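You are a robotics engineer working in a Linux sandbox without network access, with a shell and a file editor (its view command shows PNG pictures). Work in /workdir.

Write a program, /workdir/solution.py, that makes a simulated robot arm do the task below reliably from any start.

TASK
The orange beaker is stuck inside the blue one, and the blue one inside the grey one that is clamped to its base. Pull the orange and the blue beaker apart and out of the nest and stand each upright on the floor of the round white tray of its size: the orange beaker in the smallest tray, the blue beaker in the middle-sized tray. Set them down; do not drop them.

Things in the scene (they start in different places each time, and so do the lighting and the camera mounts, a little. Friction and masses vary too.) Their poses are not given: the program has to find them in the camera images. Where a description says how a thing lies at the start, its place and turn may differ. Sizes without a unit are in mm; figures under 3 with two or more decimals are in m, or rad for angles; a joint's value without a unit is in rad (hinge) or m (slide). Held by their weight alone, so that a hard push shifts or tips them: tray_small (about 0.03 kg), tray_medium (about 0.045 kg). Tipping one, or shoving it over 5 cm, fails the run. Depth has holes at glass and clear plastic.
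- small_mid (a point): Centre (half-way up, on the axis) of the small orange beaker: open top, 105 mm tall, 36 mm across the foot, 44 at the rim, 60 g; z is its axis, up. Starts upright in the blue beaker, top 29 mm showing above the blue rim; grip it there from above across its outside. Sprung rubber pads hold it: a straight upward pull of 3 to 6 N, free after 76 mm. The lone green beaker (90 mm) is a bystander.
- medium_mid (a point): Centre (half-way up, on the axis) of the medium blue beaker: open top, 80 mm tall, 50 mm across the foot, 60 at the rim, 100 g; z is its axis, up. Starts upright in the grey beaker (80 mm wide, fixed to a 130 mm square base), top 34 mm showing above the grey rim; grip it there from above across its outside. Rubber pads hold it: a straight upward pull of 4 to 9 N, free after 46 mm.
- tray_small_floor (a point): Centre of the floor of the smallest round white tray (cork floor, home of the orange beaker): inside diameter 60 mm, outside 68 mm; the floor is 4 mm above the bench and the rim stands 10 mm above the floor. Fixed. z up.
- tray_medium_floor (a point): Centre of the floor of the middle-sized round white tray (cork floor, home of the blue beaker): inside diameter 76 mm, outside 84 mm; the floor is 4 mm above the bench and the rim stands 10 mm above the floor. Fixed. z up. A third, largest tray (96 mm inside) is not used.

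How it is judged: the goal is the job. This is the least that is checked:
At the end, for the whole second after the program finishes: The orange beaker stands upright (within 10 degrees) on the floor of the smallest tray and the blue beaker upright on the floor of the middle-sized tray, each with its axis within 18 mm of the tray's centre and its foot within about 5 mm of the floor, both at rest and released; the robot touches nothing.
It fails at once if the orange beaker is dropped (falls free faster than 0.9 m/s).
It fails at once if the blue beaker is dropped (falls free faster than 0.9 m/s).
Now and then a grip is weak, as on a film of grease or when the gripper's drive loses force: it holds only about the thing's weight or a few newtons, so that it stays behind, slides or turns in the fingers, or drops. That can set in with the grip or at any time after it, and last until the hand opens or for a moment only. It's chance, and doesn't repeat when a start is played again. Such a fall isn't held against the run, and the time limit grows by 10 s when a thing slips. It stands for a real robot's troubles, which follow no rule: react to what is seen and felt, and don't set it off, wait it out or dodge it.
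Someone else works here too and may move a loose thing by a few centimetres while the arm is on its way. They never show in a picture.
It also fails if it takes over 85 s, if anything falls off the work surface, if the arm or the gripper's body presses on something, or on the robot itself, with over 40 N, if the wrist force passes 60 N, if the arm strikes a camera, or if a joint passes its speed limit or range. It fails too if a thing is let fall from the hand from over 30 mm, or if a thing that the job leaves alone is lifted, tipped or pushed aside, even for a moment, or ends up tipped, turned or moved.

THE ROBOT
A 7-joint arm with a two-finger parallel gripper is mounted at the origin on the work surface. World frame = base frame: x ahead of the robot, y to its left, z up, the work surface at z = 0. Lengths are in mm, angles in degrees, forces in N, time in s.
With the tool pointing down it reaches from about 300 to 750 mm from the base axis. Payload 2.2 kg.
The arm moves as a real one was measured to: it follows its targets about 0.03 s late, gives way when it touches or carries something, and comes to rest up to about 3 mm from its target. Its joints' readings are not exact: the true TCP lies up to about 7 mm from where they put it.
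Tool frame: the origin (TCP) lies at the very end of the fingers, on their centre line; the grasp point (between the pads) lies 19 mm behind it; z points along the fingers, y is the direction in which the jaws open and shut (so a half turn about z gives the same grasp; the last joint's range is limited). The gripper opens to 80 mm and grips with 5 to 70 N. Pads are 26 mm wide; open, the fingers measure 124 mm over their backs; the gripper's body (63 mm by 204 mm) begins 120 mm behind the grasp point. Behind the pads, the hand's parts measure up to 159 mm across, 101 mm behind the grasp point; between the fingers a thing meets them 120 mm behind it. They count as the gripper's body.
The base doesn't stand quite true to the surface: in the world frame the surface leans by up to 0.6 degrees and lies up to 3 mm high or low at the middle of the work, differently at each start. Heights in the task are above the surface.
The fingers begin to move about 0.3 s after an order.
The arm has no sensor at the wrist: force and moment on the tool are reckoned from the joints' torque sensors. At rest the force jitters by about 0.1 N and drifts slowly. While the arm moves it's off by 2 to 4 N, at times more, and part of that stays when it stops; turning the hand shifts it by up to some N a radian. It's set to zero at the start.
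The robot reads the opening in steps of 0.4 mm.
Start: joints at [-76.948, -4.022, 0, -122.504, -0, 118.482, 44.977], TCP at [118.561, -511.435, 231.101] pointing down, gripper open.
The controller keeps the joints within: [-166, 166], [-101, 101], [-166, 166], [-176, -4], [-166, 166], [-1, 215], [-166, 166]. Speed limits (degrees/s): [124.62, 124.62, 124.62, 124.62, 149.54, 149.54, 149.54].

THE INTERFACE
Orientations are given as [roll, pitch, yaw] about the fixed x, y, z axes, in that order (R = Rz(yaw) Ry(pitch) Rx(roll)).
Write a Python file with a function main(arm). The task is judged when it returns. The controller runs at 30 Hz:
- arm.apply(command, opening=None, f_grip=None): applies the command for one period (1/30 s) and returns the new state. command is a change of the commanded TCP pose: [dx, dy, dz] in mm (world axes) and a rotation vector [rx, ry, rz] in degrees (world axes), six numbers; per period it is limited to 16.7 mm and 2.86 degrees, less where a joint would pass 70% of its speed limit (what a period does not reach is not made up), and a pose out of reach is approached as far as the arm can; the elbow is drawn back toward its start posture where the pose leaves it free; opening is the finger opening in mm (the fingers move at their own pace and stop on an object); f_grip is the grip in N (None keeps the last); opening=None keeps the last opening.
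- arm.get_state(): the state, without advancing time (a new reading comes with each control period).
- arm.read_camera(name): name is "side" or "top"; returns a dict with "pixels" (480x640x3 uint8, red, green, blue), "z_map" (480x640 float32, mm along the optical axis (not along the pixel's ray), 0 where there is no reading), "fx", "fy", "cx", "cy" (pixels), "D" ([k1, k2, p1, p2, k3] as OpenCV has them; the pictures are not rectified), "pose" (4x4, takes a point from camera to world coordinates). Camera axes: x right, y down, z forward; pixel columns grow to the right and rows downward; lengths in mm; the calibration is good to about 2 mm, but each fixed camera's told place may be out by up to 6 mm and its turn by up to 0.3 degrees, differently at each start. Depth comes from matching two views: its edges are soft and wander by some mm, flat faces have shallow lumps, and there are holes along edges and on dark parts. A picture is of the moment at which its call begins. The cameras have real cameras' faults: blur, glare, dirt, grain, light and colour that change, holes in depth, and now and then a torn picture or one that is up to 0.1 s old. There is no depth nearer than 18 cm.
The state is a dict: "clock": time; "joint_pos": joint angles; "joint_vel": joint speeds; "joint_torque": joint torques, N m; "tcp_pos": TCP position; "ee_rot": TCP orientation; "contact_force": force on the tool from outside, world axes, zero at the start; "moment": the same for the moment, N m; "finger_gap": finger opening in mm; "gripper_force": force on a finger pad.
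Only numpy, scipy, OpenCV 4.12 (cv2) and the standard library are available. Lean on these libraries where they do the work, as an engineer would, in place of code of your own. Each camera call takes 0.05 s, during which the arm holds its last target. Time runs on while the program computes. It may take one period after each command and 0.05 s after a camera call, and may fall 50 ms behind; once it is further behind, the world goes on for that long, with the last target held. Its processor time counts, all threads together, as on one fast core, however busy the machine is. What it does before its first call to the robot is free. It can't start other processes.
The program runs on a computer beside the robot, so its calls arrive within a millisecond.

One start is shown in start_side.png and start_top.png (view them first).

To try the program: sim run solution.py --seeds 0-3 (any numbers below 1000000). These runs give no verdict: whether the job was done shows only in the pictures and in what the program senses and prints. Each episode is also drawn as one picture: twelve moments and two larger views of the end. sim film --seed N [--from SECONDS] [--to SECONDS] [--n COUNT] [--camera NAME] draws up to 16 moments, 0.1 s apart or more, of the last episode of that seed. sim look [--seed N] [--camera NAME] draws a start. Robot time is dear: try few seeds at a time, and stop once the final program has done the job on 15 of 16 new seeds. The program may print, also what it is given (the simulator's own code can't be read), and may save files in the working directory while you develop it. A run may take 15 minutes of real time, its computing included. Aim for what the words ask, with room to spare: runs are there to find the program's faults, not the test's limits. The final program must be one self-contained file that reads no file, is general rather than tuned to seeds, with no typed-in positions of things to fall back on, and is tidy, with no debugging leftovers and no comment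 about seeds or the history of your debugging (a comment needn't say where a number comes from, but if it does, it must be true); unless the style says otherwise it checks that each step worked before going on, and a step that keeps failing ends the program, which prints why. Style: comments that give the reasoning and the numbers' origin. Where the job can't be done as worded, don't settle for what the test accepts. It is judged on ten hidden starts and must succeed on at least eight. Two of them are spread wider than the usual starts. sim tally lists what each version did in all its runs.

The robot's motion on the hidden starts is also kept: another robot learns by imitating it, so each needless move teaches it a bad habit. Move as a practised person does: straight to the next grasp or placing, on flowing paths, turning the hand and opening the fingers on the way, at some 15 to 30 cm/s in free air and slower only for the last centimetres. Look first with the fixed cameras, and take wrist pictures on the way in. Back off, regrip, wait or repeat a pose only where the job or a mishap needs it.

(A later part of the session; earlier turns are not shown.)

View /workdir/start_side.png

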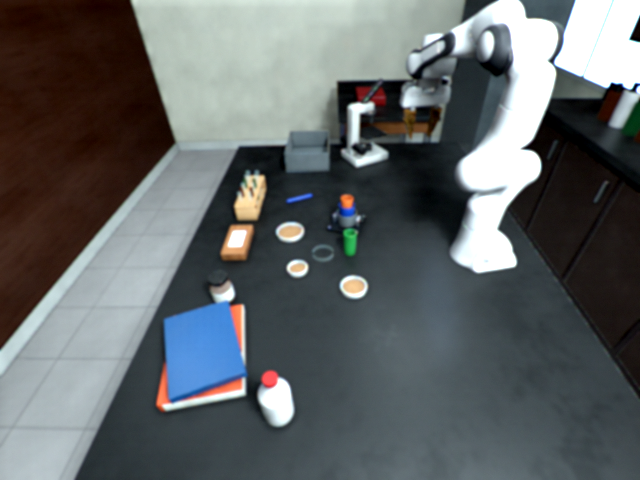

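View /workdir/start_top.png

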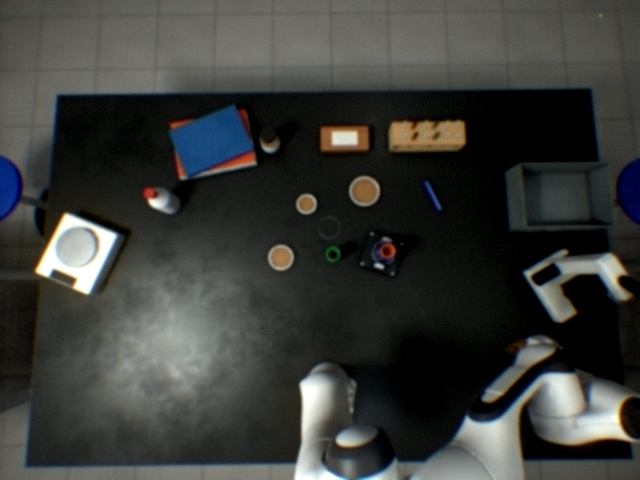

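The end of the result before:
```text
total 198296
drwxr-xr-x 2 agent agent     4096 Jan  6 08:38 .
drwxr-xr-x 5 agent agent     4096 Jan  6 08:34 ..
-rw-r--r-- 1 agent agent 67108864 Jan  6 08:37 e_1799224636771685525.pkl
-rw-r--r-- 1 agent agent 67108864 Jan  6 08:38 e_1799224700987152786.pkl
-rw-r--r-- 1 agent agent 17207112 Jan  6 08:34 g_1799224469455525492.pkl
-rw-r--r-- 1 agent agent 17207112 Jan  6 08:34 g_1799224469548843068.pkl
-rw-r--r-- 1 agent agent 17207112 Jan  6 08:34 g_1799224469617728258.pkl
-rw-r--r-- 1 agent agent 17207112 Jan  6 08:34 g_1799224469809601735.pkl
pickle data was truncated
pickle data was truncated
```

```bash
cd /workdir; cat > dev/rec.py <<'E'
import pickle,glob,numpy as np,os
for k,f in enumerate(sorted(glob.glob('data/e_*'))):
    u=pickle._Unpickler(open(f,'rb'))
    try:u.load()
    except Exception as e: pass
    log=u.metastack[0][0]; pics=[x for x in u.metastack[1] if isinstance(x,tuple) and len(x)==4]
    print(len(log),[p[0] for p in pics])
    pickle.dump((log,pics),open(f'data/x{k}.pkl','wb'))
E
python3 dev/rec.py && rm data/e_*; python3 - <<'E'
import pickle,numpy as np
np.set_printoptions(precision=1,suppress=True,linewidth=200)
log,pics=pickle.load(open('/workdir/data/x0.pkl','rb'))
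for i,(t,c,s) in enumerate(log):
    if i%(6 if t[1:] in('go','carry','rise','lower') else 3)==0: print(t,'%.2f'%s['clock'],c,s['tcp_pos']-c[:3],s['contact_force'],'%.1f %.1f'%(s['finger_gap'],s['gripper_force']),s['moment']*10)
E
```

```text
868 ['start', 'ohover', 'onear', 'oopen', 'oshut', 'oup', 'oover', 'olow', 'oset', 'odone', 'bhover', 'bnear', 'bopen', 'bshut', 'bup']
893 ['start', 'ohover', 'onear', 'oopen', 'oshut', 'oup', 'oover', 'olow', 'oset', 'odone', 'bhover', 'bnear', 'bopen', 'bshut', 'bup']
ogo 0.28 [ 118.5 -510.5  230.6  -76.9] [-0.1 -0.2  0. ] [ 0.  -0.3  0.1] 80.4 0.0 [-0.3  0.  -0.1]
ogo 0.48 [ 123.3 -501.4  229.8  -76.7] [-2.  -4.4 -0.2] [-1.  -0.9 -2.1] 80.4 0.0 [-0.9  2.5 -0. ]
ogo 0.68 [ 134.6 -480.1  228.1  -76.2] [-2.2 -5.3  0.9] [-2.5  0.2 -1.3] 80.0 0.0 [0.5 4.6 0.2]
ogo 0.88 [ 151.6 -448.1  225.5  -75.5] [-2.8 -6.8  0.8] [-2.3 -1.6 -0.3] 80.0 0.0 [-2.4  3.6 -0.6]
ogo 1.08 [ 173.4 -407.   222.1  -74.5] [-3.1 -7.6  1.2] [-2.1 -0.8 -0.7] 80.0 0.0 [-1.6  3.8 -0.3]
ogo 1.28 [ 199.2 -358.5  218.2  -73.4] [-3.5 -8.4  1.3] [-2.7 -0.5  0.1] 80.0 0.0 [-0.6  4.3 -0.1]
ogo 1.48 [ 228.  -304.2  213.8  -72.1] [-3.3 -9.8  1.2] [-2.2 -1.  -1.2] 80.0 0.0 [-1.7  4.4 -0.3]
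ogo 1.68 [ 259.1 -245.6  209.   -70.7] [ -3.7 -10.    1.1] [-2.6 -0.9 -0.2] 80.0 0.0 [-1.4  4.4 -0.3]
ogo 1.88 [ 291.5 -184.5  204.   -69.3] [ -4.  -10.    1.2] [-1.9 -0.6 -1.3] 80.0 0.0 [-0.8  4.2 -0.2]
ogo 2.08 [ 324.5 -122.5  199.   -67.9] [-5.1 -9.1  1.1] [-2.1 -0.2 -1. ] 80.0 0.0 [0.2 4.3 0. ]
ogo 2.28 [357.  -61.1 194.  -66.4] [-6.4 -8.7  1.5] [-1.4  2.2 -0.6] 80.0 0.0 [3.8 3.2 1.2]
ogo 2.48 [388.4  -2.1 189.2 -65.1] [-5.7 -8.7  1. ] [-2.1 -1.3 -2.5] 80.0 0.0 [-2.   4.9 -0.3]
ogo 2.68 [417.7  53.1 184.7 -63.8] [-5.4 -6.8  1. ] [-3.  -1.2 -1.5] 80.0 0.0 [-2.1  6.1 -0.3]
ogo 2.88 [444.  102.7 180.6 -62.6] [-4.9 -6.3  0.7] [-1.5 -0.  -0.5] 80.0 0.0 [0.3 3.2 0.2]
ogo 3.08 [466.5 145.1 177.2 -61.6] [-4.3 -5.4  0.6] [-2.3  0.2 -0.8] 80.0 0.0 [-0.1  5.   0.2]
ogo 3.28 [484.4 178.7 174.4 -60.8] [-3.2 -4.   0.3] [-2.9  0.5 -0.5] 80.0 0.0 [0.9 5.8 0.6]
ogo 3.48 [496.7 202.  172.5 -60.3] [-1.4 -2.2 -0.2] [-3.5  1.2  0. ] 80.0 0.0 [1.8 6.5 0.8]
ogo 3.68 [502.7 213.2 171.6 -60. ] [-0.2 -0.7 -0.1] [-2.8  0.6 -1. ] 80.0 0.0 [0.7 6.  0.4]
ogo 3.88 [503.1 214.  171.6 -60. ] [ 0.6 -0.7 -0.4] [-3.  -0.5 -1.1] 80.0 0.0 [-0.9  6.3  0.2]
ogo 4.18 [503.1 214.  171.2 -60. ] [ 0.9 -0.8 -0.3] [-3.5  1.2 -0.7] 80.0 0.0 [2.1 6.7 0.9]
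ogo 4.38 [503.1 214.  158.1 -60. ] [-0.9 -1.3  5.8] [-4.  -0.1  0.1] 80.0 0.0 [-0.4  7.4  0.3]
ogo 4.58 [503.1 214.  139.1 -60. ] [-0.7 -0.9  2. ] [-2.6  0.2 -0.3] 80.0 0.0 [0.5 4.9 0.4]
ogo 4.78 [503.1 214.  131.6 -60. ] [-0.2 -0.8 -0.6] [-3.   0.1 -0.8] 80.0 0.0 [0.2 5.5 0.3]
odown 5.08 [503.1 214.  131.3 -60. ] [ 0.3 -1.3  0. ] [-3.   0.6 -0.6] 80.0 0.0 [0.9 6.  0.6]
odown 5.18 [503.1 214.  127.8 -60. ] [ 0.4 -1.9  2.9] [-4.  -0.5  0.7] 80.0 0.0 [-0.9  7.4  0.3]
odown 5.28 [503.1 214.  121.5 -60. ] [-0.3 -1.7  4.7] [-2.6 -0.1  0.5] 80.0 0.0 [-0.1  5.1  0.3]
odown 5.38 [503.1 214.  114.1 -60. ] [-0.9 -0.7  3.3] [-2.5  1.6  1.2] 80.0 0.0 [2.8 4.2 0.9]
odown 5.48 [503.1 214.  107.2 -60. ] [-0.6 -0.8  1.7] [-2.3  0.3 -0.9] 80.0 0.0 [0.6 4.6 0.4]
odown 5.58 [503.1 214.  102.6 -60. ] [-0.2 -0.9  0.9] [-2.9  0.2 -0.6] 80.0 0.0 [0.4 5.5 0.5]
odown 5.68 [503.1 214.  101.6 -60. ] [-0.2 -0.8 -0.1] [-2.9 -0.1 -0.7] 80.0 0.0 [-0.1  5.5  0.3]
odown 5.78 [503.1 214.  101.6 -60. ] [ 0.1 -1.  -0.2] [-2.5  0.3 -0.1] 80.0 0.0 [0.7 4.8 0.4]
oclose 5.98 [503.1 214.  101.6 -60. ] [ 0.2 -1.4 -0.3] [-2.3  0.6 -0.3] 80.0 0.0 [1.  4.4 0.5]
oclose 6.08 [503.1 214.  101.6 -60. ] [ 0.4 -1.6 -0.3] [-2.3  1.2 -1.2] 80.0 0.0 [1.9 5.  0.8]
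oclose 6.18 [503.1 214.  101.6 -60. ] [ 0.3 -1.6 -0.3] [-2.   1.2 -1.1] 80.0 0.0 [1.9 4.4 0.8]
oclose 6.28 [503.1 214.  101.6 -60. ] [ 0.2 -1.3 -0.3] [-2.   0.8 -1.5] 78.8 0.0 [1.2 4.3 0.5]
oclose 6.38 [503.1 214.  101.6 -60. ] [ 0.2 -1.4 -0.3] [-4.  -0.5  1.8] 70.8 1.5 [-3.1 11.6  0.2]
oclose 6.48 [503.1 214.  101.6 -60. ] [-0.4 -2.4  0.5] [-6.  -1.4  3.9] 60.9 2.3 [-6.1 17.1  0.3]
oclose 6.58 [503.1 214.  101.6 -60. ] [-1.2 -3.   1.5] [-7.2 -1.5  5.4] 50.9 2.9 [-7.5 20.9  0.3]
oclose 6.68 [503.1 214.  101.6 -60. ] [-1.6 -3.2  2.2] [-7.  -1.1  2.7] 41.0 18.8 [-5.7 19.6  0.4]
oclose 6.78 [503.1 214.  101.6 -60. ] [-1.6 -3.   2.1] [-6.3 -0.5  5.2] 40.6 29.9 [-4.9 17.   0.6]
oclose 6.88 [503.1 214.  101.6 -60. ] [-1.6 -3.1  2. ] [-6.3 -0.3  4.8] 40.6 29.9 [-4.3 17.1  0.6]
oclose 6.98 [503.1 214.  101.6 -60. ] [-1.6 -3.   2.1] [-6.3 -0.3  4.8] 40.6 29.9 [-4.3 17.2  0.7]
oclose 7.08 [503.1 214.  101.6 -60. ] [-1.6 -3.1  2.1] [-6.2 -0.4  4.7] 40.6 29.9 [-4.5 17.2  0.7]
oclose 7.18 [503.1 214.  101.6 -60. ] [-1.6 -3.1  2.1] [-6.4 -0.3  4.8] 40.6 29.9 [-4.4 17.1  0.7]
oclose 7.28 [503.1 214.  101.6 -60. ] [-1.6 -3.1  2. ] [-6.1 -0.2  4.8] 40.6 29.9 [-4.4 17.   0.7]
oclose 7.38 [503.1 214.  101.6 -60. ] [-1.6 -3.1  2. ] [-6.1 -0.5  4.7] 40.6 29.9 [-4.5 16.9  0.6]
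opull 7.58 [503.1 214.  101.7 -60. ] [-1.6 -3.   1.9] [-5.8 -0.2  4.5] 40.6 29.9 [-4.2 16.4  0.7]
opull 7.68 [503.1 214.  103.4 -60. ] [-1.5 -3.1  0.3] [-5.4  0.1  1.5] 40.6 29.8 [-3.2 15.1  0.8]
opull 7.78 [503.1 214.  107.1 -60. ] [-1.4 -2.9 -2.9] [-3.5  1.3 -4.7] 40.6 29.7 [ 0.3 10.3  1. ]
opull 7.88 [503.1 214.  112.4 -60. ] [-1.3 -2.6 -6. ] [-4.3 -0.1 -4.5] 40.6 29.7 [-1.9 12.   0.7]
opull 7.98 [503.1 214.  119.1 -60. ] [-0.9 -2.4 -5.6] [-4.6 -1.  -3.8] 40.6 29.7 [-3.3 11.7  0.2]
opull 8.08 [503.1 214.  126.9 -60. ] [-0.6 -2.3 -4.2] [-3.2  0.7 -4.2] 40.6 29.7 [-0.3  9.5  0.6]
opull 8.18 [503.1 214.  135.7 -60. ] [-0.1 -2.  -4.7] [-3.1 -0.5 -4.6] 40.6 29.7 [-2.2  7.7  0.1]
opull 8.28 [503.1 214.  145.1 -60. ] [ 0.3 -2.  -5.6] [-3.3  0.3 -4.3] 40.6 29.7 [-0.6  7.6  0.4]
opull 8.38 [503.1 214.  154.9 -60. ] [ 0.5 -2.1 -5.4] [-4.1  0.3 -4.3] 40.6 29.7 [-0.9  9.1  0.5]
opull 8.48 [503.1 214.  164.9 -60. ] [ 0.5 -2.  -4.7] [-1.8 -0.7 -4.2] 40.6 29.7 [-2.4  5.  -0.3]
opull 8.58 [503.1 214.  174.8 -60. ] [ 0.5 -1.9 -4.6] [-3.5 -0.5 -4.2] 40.6 29.7 [-2.6  9.3  0.2]
opull 8.68 [503.1 214.  184.4 -60. ] [ 1.4 -1.2 -3.4] [-2.8  0.5 -2.7] 40.6 29.7 [1.  6.2 0.5]
opull 8.78 [503.1 214.  193.4 -60. ] [ 1.3 -1.1 -2.5] [-1.9  0.3 -1.3] 40.6 29.7 [0.3 4.7 0.3]
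opull 8.88 [503.1 214.  201.5 -60. ] [ 1.1 -1.3 -2.7] [-2.6  1.3 -2.6] 40.6 29.7 [2.2 5.8 0.9]
opull 8.98 [503.1 214.  208.6 -60. ] [ 1.3 -1.2 -2.6] [-3.  -0.5 -1.4] 40.6 29.7 [-0.7  5.9  0.1]
opull 9.08 [503.1 214.  214.4 -60. ] [ 1.2 -1.2 -2. ] [-4.  -0.4 -1.7] 40.6 29.7 [-0.7  7.7  0.2]
opull 9.18 [503.1 214.  218.7 -60. ] [ 1.1 -1.3 -1.4] [-2.4  0.5 -0.7] 40.6 29.7 [0.9 4.7 0.5]
opull 9.28 [503.1 214.  221.1 -60. ] [ 1.1 -1.3 -1. ] [-2.6  0.4 -0.1] 40.6 29.7 [0.8 5.  0.5]
opull 9.38 [503.1 214.  221.6 -60. ] [ 1.1 -1.3 -0.5] [-1.5  1.1 -1.4] 40.6 29.7 [1.7 3.6 0.7]
opull 9.48 [503.1 214.  221.6 -60. ] [ 1.  -1.3 -0.5] [-1.8  0.7 -1.8] 40.6 29.7 [1.1 4.3 0.5]
opull 9.58 [503.1 214.  221.6 -60. ] [ 1.  -1.3 -0.5] [-2.   0.6 -1.6] 40.6 29.7 [1.  4.5 0.6]
ocarry 9.78 [503.2 213.8 221.6 -60. ] [ 0.9 -1.2 -0.5] [-2.   0.2 -1.7] 40.6 29.7 [0.4 4.5 0.3]
ocarry 9.98 [507.7 208.1 221.6 -60. ] [-1.4  0.2 -0.3] [-3.4 -0.3 -1.1] 40.6 29.7 [-0.7  6.3 -0. ]
ocarry 10.18 [517.8 195.2 221.6 -60. ] [-1.9  1.3 -0.4] [-2.9  1.2 -1.4] 40.6 29.7 [1.7 5.8 0.6]
ocarry 10.38 [532.2 177.  221.6 -60. ] [-2.2  1.5 -0.5] [-3.7  1.8 -1.8] 40.6 29.7 [2.9 7.3 1.2]
ocarry 10.58 [549.2 155.4 221.6 -60. ] [-2.5  1.6 -0.5] [-2.9  1.6 -0.9] 40.6 29.7 [2.8 5.6 1. ]
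ocarry 10.78 [567.4 132.3 221.6 -60. ] [-2.5  1.2 -0.6] [-3.2  1.5 -0.5] 40.6 29.7 [3.1 5.5 1.2]
ocarry 10.98 [585.4 109.4 221.6 -60. ] [-2.4  1.  -0.7] [-2.5  0.6 -2.1] 40.6 29.7 [1.1 5.7 0.6]
ocarry 11.18 [601.7  88.7 221.6 -60. ] [-2.   0.6 -0.8] [-3.   0.9 -2.5] 40.6 29.7 [1.4 6.3 0.7]
ocarry 11.38 [614.8  72.1 221.6 -60. ] [-1.4 -0.  -0.8] [-3.5  1.9 -0.5] 40.6 29.7 [3.7 6.2 1.5]
ocarry 11.58 [623.2  61.4 221.6 -60. ] [-0.6 -0.7 -0.7] [-2.2  1.5 -1.6] 40.6 29.7 [2.7 4.7 1.1]
ocarry 11.78 [625.6  58.3 221.6 -60. ] [ 0.5 -1.8 -0.6] [-1.8  0.5 -1.4] 40.6 29.7 [1.  4.2 0.7]
olower 12.08 [625.6  58.3 221.2 -60. ] [ 0.4 -1.2 -0.2] [-1.4  0.6 -1.7] 40.6 29.7 [1.1 3.3 0.4]
olower 12.28 [625.6  58.3 205.5 -60. ] [-1.1 -1.2  6.1] [-3.4  0.5  1.1] 40.6 29.7 [0.8 6.1 0.5]
olower 12.48 [625.6  58.3 175.  -60. ] [-0.6 -1.4  4.3] [-0.2  0.7  0.5] 40.6 29.7 [1.  0.  0.2]
olower 12.68 [625.6  58.3 140.7 -60. ] [-0.8 -1.5  4.3] [-3.2 -0.4 -0.3] 40.6 29.7 [-0.3  5.7  0.1]
olower 12.88 [625.6  58.3 113.9 -60. ] [-0.5 -1.6  1.4] [-3.1  0.7 -0.7] 40.6 29.7 [1.4 5.2 0.6]
olower 13.08 [625.6  58.3 105.2 -60. ] [-0.  -1.4 -1.7] [-1.4  0.7 -0.5] 40.6 29.7 [1.6 2.4 0.5]
otouch 13.38 [625.6  58.3 104.5 -60. ] [ 0.4 -1.2  0.4] [-2.9 -0.3 -1. ] 40.6 29.7 [-0.4  5.7  0.1]
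otouch 13.48 [625.6  58.3 102.4 -60. ] [-0.2 -1.1  1.7] [-3.9  0.5 -0.5] 40.6 29.7 [0.8 7.  0.6]
otouch 13.58 [625.6  58.3 100.3 -60. ] [-0.6 -1.1  1.4] [-2.3 -0.2 -0.6] 40.6 29.7 [-0.4  4.3  0. ]
otouch 13.68 [625.6  58.3  98.2 -60. ] [-0.3 -1.1  0.8] [-2.6 -0.5 -0.9] 40.6 29.7 [-0.9  5.2  0.1]
otouch 13.78 [625.6  58.3  96.1 -60. ] [-0.3 -1.   0.8] [-1.6  0.6 -0.8] 40.6 29.7 [1.  3.3 0.5]
otouch 13.88 [625.6  58.3  94.  -60. ] [-0.  -0.7  2. ] [-2.7  1.7  2.5] 40.6 29.8 [3.1 5.8 0.9]
otouch 13.98 [625.6  58.3  91.9 -60. ] [ 0.  -0.4  3.8] [-4.3  1.7  6.2] 40.6 29.9 [2.6 9.5 0.8]
otouch 14.08 [625.6  58.3  90.5 -60. ] [ 0.1 -0.3  4.9] [-4.5  2.   8. ] 40.6 30.0 [ 2.8 10.7  0.7]
otouch 14.18 [625.6  58.3  90.5 -60. ] [ 0.3 -0.2  4.9] [-4.3  1.9  7.9] 40.6 30.0 [ 2.5 10.1  0.7]
otouch 14.28 [625.6  58.3  90.5 -60. ] [ 0.2 -0.2  4.9] [-4.5  1.9  8. ] 40.6 30.0 [ 2.6 10.4  0.7]
orel 14.48 [625.6  58.3  90.5 -60. ] [ 0.3 -0.2  4.9] [-4.5  1.6  8.1] 40.6 30.0 [ 2.1 10.6  0.6]
orel 14.58 [625.6  58.3  90.5 -60. ] [ 0.3 -0.1  4.9] [-4.5  1.5  7.4] 40.6 30.0 [ 1.7 10.4  0.6]
orel 14.68 [625.6  58.3  90.5 -60. ] [ 0.3 -0.1  4.9] [-4.4  1.5  7.3] 40.6 30.0 [ 1.8 10.3  0.6]
orel 14.78 [625.6  58.3  90.5 -60. ] [ 0.4 -0.   4.9] [-3.5  1.6  5.1] 41.8 6.1 [2.6 7.2 0.8]
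orel 14.88 [625.6  58.3  90.5 -60. ] [-0.4 -0.3  1.8] [-1.8 -0.1 -0.3] 49.8 0.0 [0.2 3.1 0.2]
orel 14.98 [625.6  58.3  90.5 -60. ] [-0.2 -0.5 -1. ] [-2.9  0.9 -1.1] 59.7 0.0 [1.6 5.4 0.8]
orel 15.08 [625.6  58.3  90.5 -60. ] [ 0.2 -0.5 -0.4] [-3.2  0.5  0.2] 69.7 0.0 [0.7 5.5 0.5]
orel 15.18 [625.6  58.3  90.5 -60. ] [ 0.3 -0.4 -0.1] [-3.7  0.3  0.2] 78.0 0.0 [0.4 6.7 0.5]
orel 15.28 [625.6  58.3  90.5 -60. ] [ 0.3 -0.4 -0.1] [-3.5  0.1  0.1] 79.6 0.0 [0.1 6.5 0.4]
orel 15.38 [625.6  58.3  90.5 -60. ] [ 0.3 -0.4 -0.1] [-3.7 -0.2  0. ] 80.0 0.0 [-0.3  6.7  0.3]
orise 15.48 [625.6  58.3  90.8 -60. ] [ 0.3 -0.4 -0.4] [-3.9 -0.   0.1] 80.0 0.0 [-0.2  6.9  0.4]
orise 15.68 [625.6  58.3 103.1 -60. ] [ 1.5 -0.4 -5.3] [-1.2  1.6 -2.2] 80.0 0.0 [2.6 3.4 0.9]
orise 15.88 [625.6  58.3 127.  -60. ] [ 1.2 -0.3 -3.6] [-2.7  1.6 -1.3] 80.0 0.0 [2.5 6.  1.1]
orise 16.08 [625.6  58.3 153.8 -60. ] [ 1.2 -0.3 -3.7] [-1.9  1.7 -1.7] 80.0 0.0 [2.9 4.7 1. ]
orise 16.28 [625.6  58.3 174.8 -60. ] [ 0.9 -0.3 -1.5] [-3.6  1.  -1.3] 80.0 0.0 [1.6 7.5 0.9]
bgo 16.58 [625.5  58.5 181.5 -60. ] [ 0.7 -0.5  0.5] [-1.2  0.8 -2. ] 80.0 0.0 [1.1 3.5 0.6]
bgo 16.78 [621.   64.2 180.1 -60. ] [ 2.3 -2.3  0.1] [-1.5 -0.8 -2.3] 80.0 0.0 [-1.5  4.1 -0. ]
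bgo 16.98 [610.8  77.1 176.9 -60. ] [ 2.7 -2.7  0.9] [-1.3 -0.8  0. ] 80.0 0.0 [-1.5  2.9 -0.1]
bgo 17.18 [596.5  95.3 172.3 -60. ] [ 3.1 -2.9  0.8] [-2.   0.3 -1.7] 80.0 0.0 [0.3 4.5 0.3]
bgo 17.38 [579.5 116.9 166.9 -60. ] [ 3.2 -3.   1. ] [-1.2 -1.6 -0.8] 80.0 0.0 [-2.7  3.1 -0.5]
bgo 17.58 [561.3 140.  161.1 -60. ] [ 3.1 -3.   1. ] [-2.7  0.  -1.8] 80.0 0.0 [-0.2  5.8  0.3]
bgo 17.78 [543.3 162.9 155.4 -60. ] [ 2.8 -2.7  0.9] [-2.2  0.6  1.1] 80.0 0.0 [1.1 3.5 0.5]
bgo 17.98 [527.  183.6 150.2 -60. ] [ 2.3 -2.3  0.7] [-2.1 -0.7  0.8] 80.0 0.0 [-1.5  3.2 -0.2]
bgo 18.18 [513.9 200.2 146.  -60. ] [ 1.7 -1.8  0.6] [-3.  -0.  -1.9] 80.0 0.0 [-0.   6.2  0.3]
bgo 18.38 [505.5 210.9 143.3 -60. ] [ 1.  -1.   0.3] [-1.8 -0.2  0.5] 80.0 0.0 [-0.8  3.4 -0.1]
bgo 18.58 [503.1 214.  142.6 -60. ] [ 0.   0.1 -0. ] [-1.6 -0.1  0.8] 80.0 0.0 [-0.2  2.6  0. ]
bgo 18.78 [503.1 214.  142.6 -60. ] [ 0.5 -0.8  0. ] [-2.6  0.4 -0.3] 80.0 0.0 [0.5 5.1 0.6]
bgo 19.08 [503.1 214.  137.5 -60. ] [-0.  -0.8  3.9] [-1.4 -0.4  0.9] 80.0 0.0 [-0.8  2.5 -0. ]
bgo 19.28 [503.1 214.  119.2 -60. ] [-1.  -0.8  3.8] [-3.2  0.5 -1. ] 80.0 0.0 [0.6 6.  0.6]
bgo 19.48 [503.1 214.  103.9 -60. ] [-0.2 -0.8  0.7] [-2.2  0.9  0.4] 80.0 0.0 [1.8 3.4 0.7]
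bgo 19.68 [503.1 214.  102.6 -60. ] [ 0.  -0.6 -0.2] [-1.5  1.9  1.7] 80.0 0.0 [3.2 2.1 1. ]
bdown 19.88 [503.1 214.  102.3 -60. ] [ 0.2 -0.6  0.2] [-1.7  1.6  1.3] 80.0 0.0 [2.8 2.6 0.9]
bdown 19.98 [503.1 214.   98.8 -60. ] [-0.1 -0.8  3.2] [-1.6  1.2  2.5] 80.0 0.0 [2.3 2.1 0.8]
bdown 20.08 [503.1 214.   92.5 -60. ] [-0.7 -1.   4.8] [-2.4  2.6  0.5] 80.0 0.0 [4.4 4.4 1.6]
bdown 20.18 [503.1 214.   85.1 -60. ] [ 0.2 -0.3  6. ] [-5.4  0.2 17.5] 80.0 9.6 [-2.7 21.5  0.1]
bdown 20.28 [503.1 214.   78.2 -60. ] [-0.1 -0.  12.2] [-5.3 -0.7 20.1] 80.0 23.1 [-5.7 19.9  1.3]
bdown 20.38 [503.1 214.   73.6 -60. ] [-0.   0.1 16.3] [-7.  -1.6 31.6] 80.0 25.9 [-10.8  29.8   0.8]
bdown 20.48 [503.1 214.   72.6 -60. ] [-0.   0.1 17.2] [-6.9 -1.4 33.8] 80.0 26.5 [-10.7  31.1   0.6]
bdown 20.58 [503.1 214.   72.6 -60. ] [-0.   0.  17.2] [-6.9 -1.2 34. ] 80.0 26.5 [-10.6  31.1   0.7]
bclose 20.78 [503.1 214.   72.6 -60. ] [-0.   0.  17.2] [-6.9 -1.  34. ] 80.0 26.5 [-10.   31.3   0.8]
bclose 20.88 [503.1 214.   72.6 -60. ] [-0.   0.  17.2] [-7.1 -1.1 34.2] 80.0 26.5 [-10.   31.7   0.6]
bclose 20.98 [503.1 214.   72.6 -60. ] [-0.   0.1 17.2] [-7.2 -1.  34.3] 80.0 26.6 [-9.9 32.   0.7]
bclose 21.08 [503.1 214.   72.6 -60. ] [-0.   0.  17.2] [-8.6 -1.4 35.4] 78.8 26.2 [-11.1  36.5   0.4]
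bclose 21.18 [503.1 214.   72.6 -60. ] [-1.2 -0.8 16.7] [-13.6  -2.9  39.6] 70.8 27.7 [-16.9  51.5   1.1]
bclose 21.28 [503.1 214.   72.6 -60. ] [-4.7 -2.7 16.3] [-16.7  -2.9  37.3] 61.3 26.7 [-19.2  61.9   1.9]
bclose 21.38 [503.1 214.   72.6 -60. ] [-6.6 -3.  15.9] [-18.9  -4.1  37.3] 51.3 27.9 [-19.7  66.1   0.2]
bclose 21.48 [503.1 214.   72.6 -60. ] [-6.3 -2.9 15.6] [-18.   -2.8  35. ] 49.0 39.6 [-14.4  59.7   0.9]
bclose 21.58 [503.1 214.   72.6 -60. ] [-6.3 -2.9 15.6] [-17.7  -2.8  34.8] 49.0 39.5 [-14.6  59.4   0.8]
bclose 21.68 [503.1 214.   72.6 -60. ] [-6.3 -2.9 15.6] [-17.6  -2.7  34.7] 49.0 39.5 [-14.5  59.4   0.8]
bclose 21.78 [503.1 214.   72.6 -60. ] [-6.2 -3.  15.6] [-17.5  -2.6  34.9] 49.0 39.5 [-14.1  59.4   0.8]
bclose 21.88 [503.1 214.   72.6 -60. ] [-6.3 -3.  15.6] [-17.6  -2.6  35.2] 49.0 39.6 [-14.2  59.4   0.8]
bclose 21.98 [503.1 214.   72.6 -60. ] [-6.3 -2.9 15.6] [-17.7  -2.5  35.2] 49.0 39.6 [-14.2  59.6   0.9]
bclose 22.08 [503.1 214.   72.6 -60. ] [-6.2 -2.9 15.6] [-17.7  -2.6  35.3] 49.0 39.6 [-14.2  59.5   0.9]
bclose 22.18 [503.1 214.   72.6 -60. ] [-6.2 -3.  15.6] [-17.7  -2.6  35.1] 49.0 39.6 [-14.3  59.5   0.9]
bpull 22.38 [503.1 214.   72.7 -60. ] [-6.2 -3.  15.5] [-17.6  -2.5  35. ] 49.0 39.6 [-13.9  59.3   1.1]
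bpull 22.48 [503.1 214.   74.4 -60. ] [-6.2 -2.9 13.9] [-17.2  -2.5  31.8] 49.0 39.3 [-13.5  57.9   1.1]
bpull 22.58 [503.1 214.   78.1 -60. ] [-6.1 -2.9 10.5] [-15.8  -2.2  24.8] 49.0 38.8 [-12.2  53.2   0.7]
bpull 22.68 [503.1 214.   83.4 -60. ] [-6.1 -2.9  5.5] [-13.4  -1.5  14.3] 49.0 38.2 [-9.2 45.5  0.6]
bpull 22.78 [503.1 214.   90.1 -60. ] [-6.1 -2.8 -0.7] [-9.9 -0.3  2. ] 49.0 37.1 [-4.9 34.5  0.7]
bpull 22.88 [503.1 214.   97.9 -60. ] [-6.  -3.2 -7.3] [-7.8  0.4 -7.5] 48.6 34.4 [-3.5 24.5  0.4]
bpull 22.98 [503.1 214.  106.7 -60. ] [ -5.   -3.9 -10.3] [-8.5 -2.2 -8.2] 48.6 34.1 [-6.7 25.1 -0.3]
bpull 23.08 [503.1 214.  116.1 -60. ] [-4.4 -3.3 -8.1] [-6.1 -2.  -6.8] 48.6 34.3 [-6.5 20.  -0.5]
bpull 23.18 [503.1 214.  125.9 -60. ] [-4.  -2.9 -6.1] [-8.2  0.3 -7.4] 49.0 34.6 [-2.6 23.5  0.8]
bpull 23.28 [503.1 214.  135.9 -60. ] [-3.6 -3.1 -6.6] [-6.5 -1.2 -7.4] 49.0 34.7 [-4.4 19.4  0.2]
bpull 23.38 [503.1 214.  145.8 -60. ] [-0.2 -1.8 -5.1] [-3.   0.2 -3.2] 49.0 34.0 [0.5 5.7 0.4]
bpull 23.48 [503.1 214.  155.4 -60. ] [ 2.2 -0.7 -2.4] [-1.8  1.9 -1.3] 49.0 33.9 [3.3 3.9 1.1]
bpull 23.58 [503.1 214.  164.4 -60. ] [ 0.7 -1.4 -3. ] [-1.8 -1.4 -3.1] 49.0 33.9 [-2.6  4.9 -0.6]
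bpull 23.68 [503.1 214.  172.5 -60. ] [ 1.1 -1.3 -3.3] [-4.5  0.9 -1.5] 49.0 33.9 [1.6 7.9 0.9]
bpull 23.78 [503.1 214.  179.6 -60. ] [ 1.2 -1.3 -2.8] [-2.   0.6 -3. ] 49.0 33.9 [0.9 5.2 0.4]
bpull 23.88 [503.1 214.  185.4 -60. ] [ 1.  -1.3 -2.1] [-2.6  0.4 -2.9] 49.0 33.9 [0.6 5.8 0.5]
bpull 23.98 [503.1 214.  189.7 -60. ] [ 0.9 -1.3 -1.7] [-2.5  0.9 -3.7] 49.0 33.9 [1.5 6.3 0.8]
bpull 24.08 [503.1 214.  192.1 -60. ] [ 0.9 -1.3 -1.3] [-1.6 -0.2 -4.4] 49.0 33.9 [-0.5  5.   0. ]
bpull 24.18 [503.1 214.  192.6 -60. ] [ 0.9 -1.4 -0.9] [-1.4  0.1 -3. ] 49.0 33.9 [0.2 3.9 0.1]
bpull 24.28 [503.1 214.  192.6 -60. ] [ 0.9 -1.4 -0.8] [-1.1  0.1 -3.3] 49.0 33.9 [-0.1  3.5  0.1]
bpull 24.38 [503.1 214.  192.6 -60. ] [ 0.9 -1.4 -0.9] [-1.1 -0.2 -3. ] 49.0 33.9 [-0.2  3.1  0.1]
bcarry 24.68 [503.7 207.6 192.6 -60. ] [ 0.8  2.9 -0.9] [-3.5  2.8 -1.5] 49.0 33.9 [4.4 6.5 1. ]
bcarry 24.88 [506.7 176.8 192.6 -60. ] [ 0.6  5.3 -0.8] [-4.4  2.3 -2.3] 49.0 33.9 [3.6 8.7 1. ]
bcarry 25.08 [511.6 125.9 192.6 -60. ] [-0.2  6.8 -0.1] [-2.4  3.9 -2.9] 49.0 33.9 [6.3 5.3 1.6]
bcarry 25.28 [517.8  60.9 192.6 -60. ] [-0.5  8.2 -0.4] [-3.   1.7 -0.9] 49.0 33.9 [3.2 5.4 0.9]
bcarry 25.48 [524.8 -12.1 192.6 -60. ] [-2.4  8.5 -0.2] [-2.4  1.5 -0.3] 49.0 33.9 [2.6 4.1 0.7]
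bcarry 25.68 [532.  -87.1 192.6 -60. ] [-2.2  6.9 -0.4] [-3.8  0.7 -0.7] 49.0 33.9 [1.2 6.  0.7]
bcarry 25.88 [ 538.9 -158.   192.6  -60. ] [-2.4  6.1 -1. ] [-2.4  0.7 -1.8] 49.0 33.9 [1.2 4.8 0.6]
bcarry 26.08 [ 544.7 -219.   192.6  -60. ] [-2.4  4.6 -1.1] [-3.   0.6 -1.6] 49.0 33.9 [1.6 5.5 0.8]
bcarry 26.28 [ 549.1 -263.8  192.6  -60. ] [-1.9  2.1 -1.3] [-2.7  1.5 -3.2] 49.0 33.9 [2.6 5.8 1.1]
bcarry 26.48 [ 551.2 -286.6  192.6  -60. ] [-1.2 -1.4 -1.2] [-3.2 -0.4 -1.7] 49.0 33.9 [-0.2  6.2  0.6]
bcarry 26.68 [ 551.4 -288.2  192.6  -60. ] [ 0.5 -0.6 -1.4] [-3.4  0.6 -2.2] 49.0 33.9 [0.9 6.7 0.6]
blower 26.98 [ 551.4 -288.2  187.   -60. ] [ 0.  -0.2  2.9] [-2.9 -0.3 -0.5] 49.0 33.9 [-0.5  5.4  0.2]
blower 27.18 [ 551.4 -288.2  162.8  -60. ] [-0.9  0.3  5.1] [-2.1  1.  -0.4] 49.0 33.9 [1.9 3.8 0.7]
blower 27.38 [ 551.4 -288.2  129.5  -60. ] [-1.2 -0.5  4. ] [-1.4  0.9 -0.7] 49.0 33.9 [1.8 2.3 0.6]
blower 27.58 [ 551.4 -288.2   98.1  -60. ] [-1.3 -0.5  2.8] [-2.9  1.  -1.6] 49.0 33.9 [1.8 5.4 0.7]
blower 27.78 [ 551.4 -288.2   79.4  -60. ] [-0.8 -0.7 -0.5] [-3.8 -0.1 -1.1] 49.0 33.9 [-0.1  6.4  0.3]
blower 27.98 [ 551.4 -288.2   78.   -60. ] [ 0.1 -0.5 -0.3] [-4.4  0.6 -0.1] 49.0 34.2 [1.2 7.9 0.7]
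btouch 28.18 [ 551.4 -288.2   77.3  -60. ] [ 0.1 -0.4  0.3] [-4.   0.9  0.1] 49.0 34.3 [1.3 7.9 0.8]
btouch 28.28 [ 551.4 -288.2   75.2  -60. ] [0.  0.  2.1] [-4.2  1.3  2.8] 49.0 34.7 [2.2 9.  0.6]
btouch 28.38 [ 551.4 -288.2   73.1  -60. ] [0.2 0.2 4. ] [-3.6  1.5  6.2] 49.0 35.4 [3.3 9.3 0.3]
btouch 28.48 [ 551.4 -288.2   71.   -60. ] [0.3 0.3 5.8] [-3.9  2.1  9.6] 49.0 36.1 [ 4.8 11.   0. ]
btouch 28.58 [ 551.4 -288.2   71.   -60. ] [0.4 0.5 5.7] [-3.8  2.1 10.6] 49.0 36.5 [ 4.8 12.  -0.1]
btouch 28.68 [ 551.4 -288.2   71.   -60. ] [0.4 0.5 5.6] [-3.8  2.7 11.6] 49.0 36.7 [ 6.1 12.   0. ]
btouch 28.78 [ 551.4 -288.2   71.   -60. ] [0.5 0.4 5.6] [-3.6  2.8 11.7] 49.0 36.7 [ 6.4 11.6  0.1]
brel 28.98 [ 551.4 -288.2   71.   -60. ] [0.4 0.5 5.6] [-3.9  2.4 11.6] 49.0 36.7 [ 5.3 12.5 -0.1]
brel 29.08 [ 551.4 -288.2   71.   -60. ] [0.5 0.5 5.6] [-3.9  2.5 11.6] 49.0 36.7 [ 5.6 12.1 -0.1]
brel 29.18 [ 551.4 -288.2   71.   -60. ] [0.5 0.4 5.6] [-4.1  2.3 11.6] 49.0 36.7 [ 5.4 12.  -0.1]
brel 29.28 [ 551.4 -288.2   71.   -60. ] [0.5 0.3 5.5] [-2.6  1.2  4.6] 55.3 14.3 [2.4 6.6 0.5]
brel 29.38 [ 551.4 -288.2   71.   -60. ] [0.  0.  2.1] [-2.9  0.5  0.3] 64.9 9.6 [0.7 6.2 0.4]
brel 29.48 [ 551.4 -288.2   71.   -60. ] [-0.2 -0.5 -0.3] [-1.9  0.  -0.7] 74.8 9.3 [-0.2  4.3  0.2]
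brel 29.58 [ 551.4 -288.2   71.   -60. ] [ 0.4 -0.4 -0.2] [-3.1  0.9 -0.7] 79.2 9.0 [1.  5.4 1. ]
brel 29.68 [ 551.4 -288.2   71.   -60. ] [ 0.5 -0.2 -0.2] [-2.4  0.7 -1.3] 80.0 9.0 [0.7 4.6 0.8]
brel 29.78 [ 551.4 -288.2   71.   -60. ] [ 0.4 -0.3 -0.3] [-2.8  1.1 -1. ] 80.0 9.0 [1.5 5.2 1. ]
brel 29.88 [ 551.4 -288.2   71.   -60. ] [ 0.3 -0.4 -0.3] [-2.7  1.2 -0.9] 80.0 9.1 [1.7 5.1 1. ]
brise 29.98 [ 551.4 -288.2   73.2  -60. ] [ 0.5 -0.4 -2.1] [-2.1  1.2 -1.2] 80.0 8.9 [1.7 4.  0.9]
brise 30.18 [ 551.4 -288.2   88.6  -60. ] [ 1.6 -0.7 -4.9] [-2.5  1.2 -2.8] 80.0 7.6 [2.5 4.7 1. ]
brise 30.38 [ 551.4 -288.2  111.8  -60. ] [ 0.8 -0.6 -4.4] [-2.7  1.7 -3.8] 80.0 7.8 [3.  6.4 0.8]
brise 30.58 [ 551.4 -288.2  134.9  -60. ] [ 1.3 -0.5 -3.5] [-1.8  0.3 -1.8] 80.0 6.3 [0.8 2.9 0.5]
brise 30.78 [ 551.4 -288.2  150.3  -60. ] [ 0.9 -0.5 -1.5] [-1.4  0.4 -1.7] 80.0 6.2 [0.3 2.8 0.3]
```

```bash
cd /workdir; cat > dev/crop.py <<'E'
import pickle,sys,numpy as np,cv2
sys.path.insert(0,'dev');from pc import *
def proj(c,P):
    K=np.array([[c['fx'],0,c['cx']],[0,c['fy'],c['cy']],[0,0,1]])
    q=(np.atleast_2d(P)-c['pose'][:3,3])@c['pose'][:3,:3]
    return cv2.projectPoints(q,np.zeros(3),np.zeros(3),K,c['D'])[0].reshape(-1,2)
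if __name__=='__main__':
  for k in (0,1):
    log,pics=pickle.load(open(f'data/x{k}.pkl','rb'));o=[]
    for n,s,c,t in pics:
        if n in('start','oset','odone','bnear'):continue
        u,v=proj(c,s['tcp_pos'])[0];u0,v0=int(u)-35,int(v)-55
        im=cv2.resize(c['pixels'][v0:v0+100,u0:u0+70,::-1],None,fx=5,fy=5,interpolation=cv2.INTER_CUBIC)
        cv2.drawMarker(im,(int((u-u0+.5)*5),int((v-v0+.5)*5)),(0,255,0),0,8);cv2.putText(im,n,(2,15),0,.6,(255,255,0))
        o.append(im)
    cv2.imwrite(f'pics/c{k}.png',np.vstack([np.hstack(o[:5]),np.hstack(o[5:10])]))
E
python3 dev/crop.py
```

View /workdir/pics/c0.png

View /workdir/pics/c1.png

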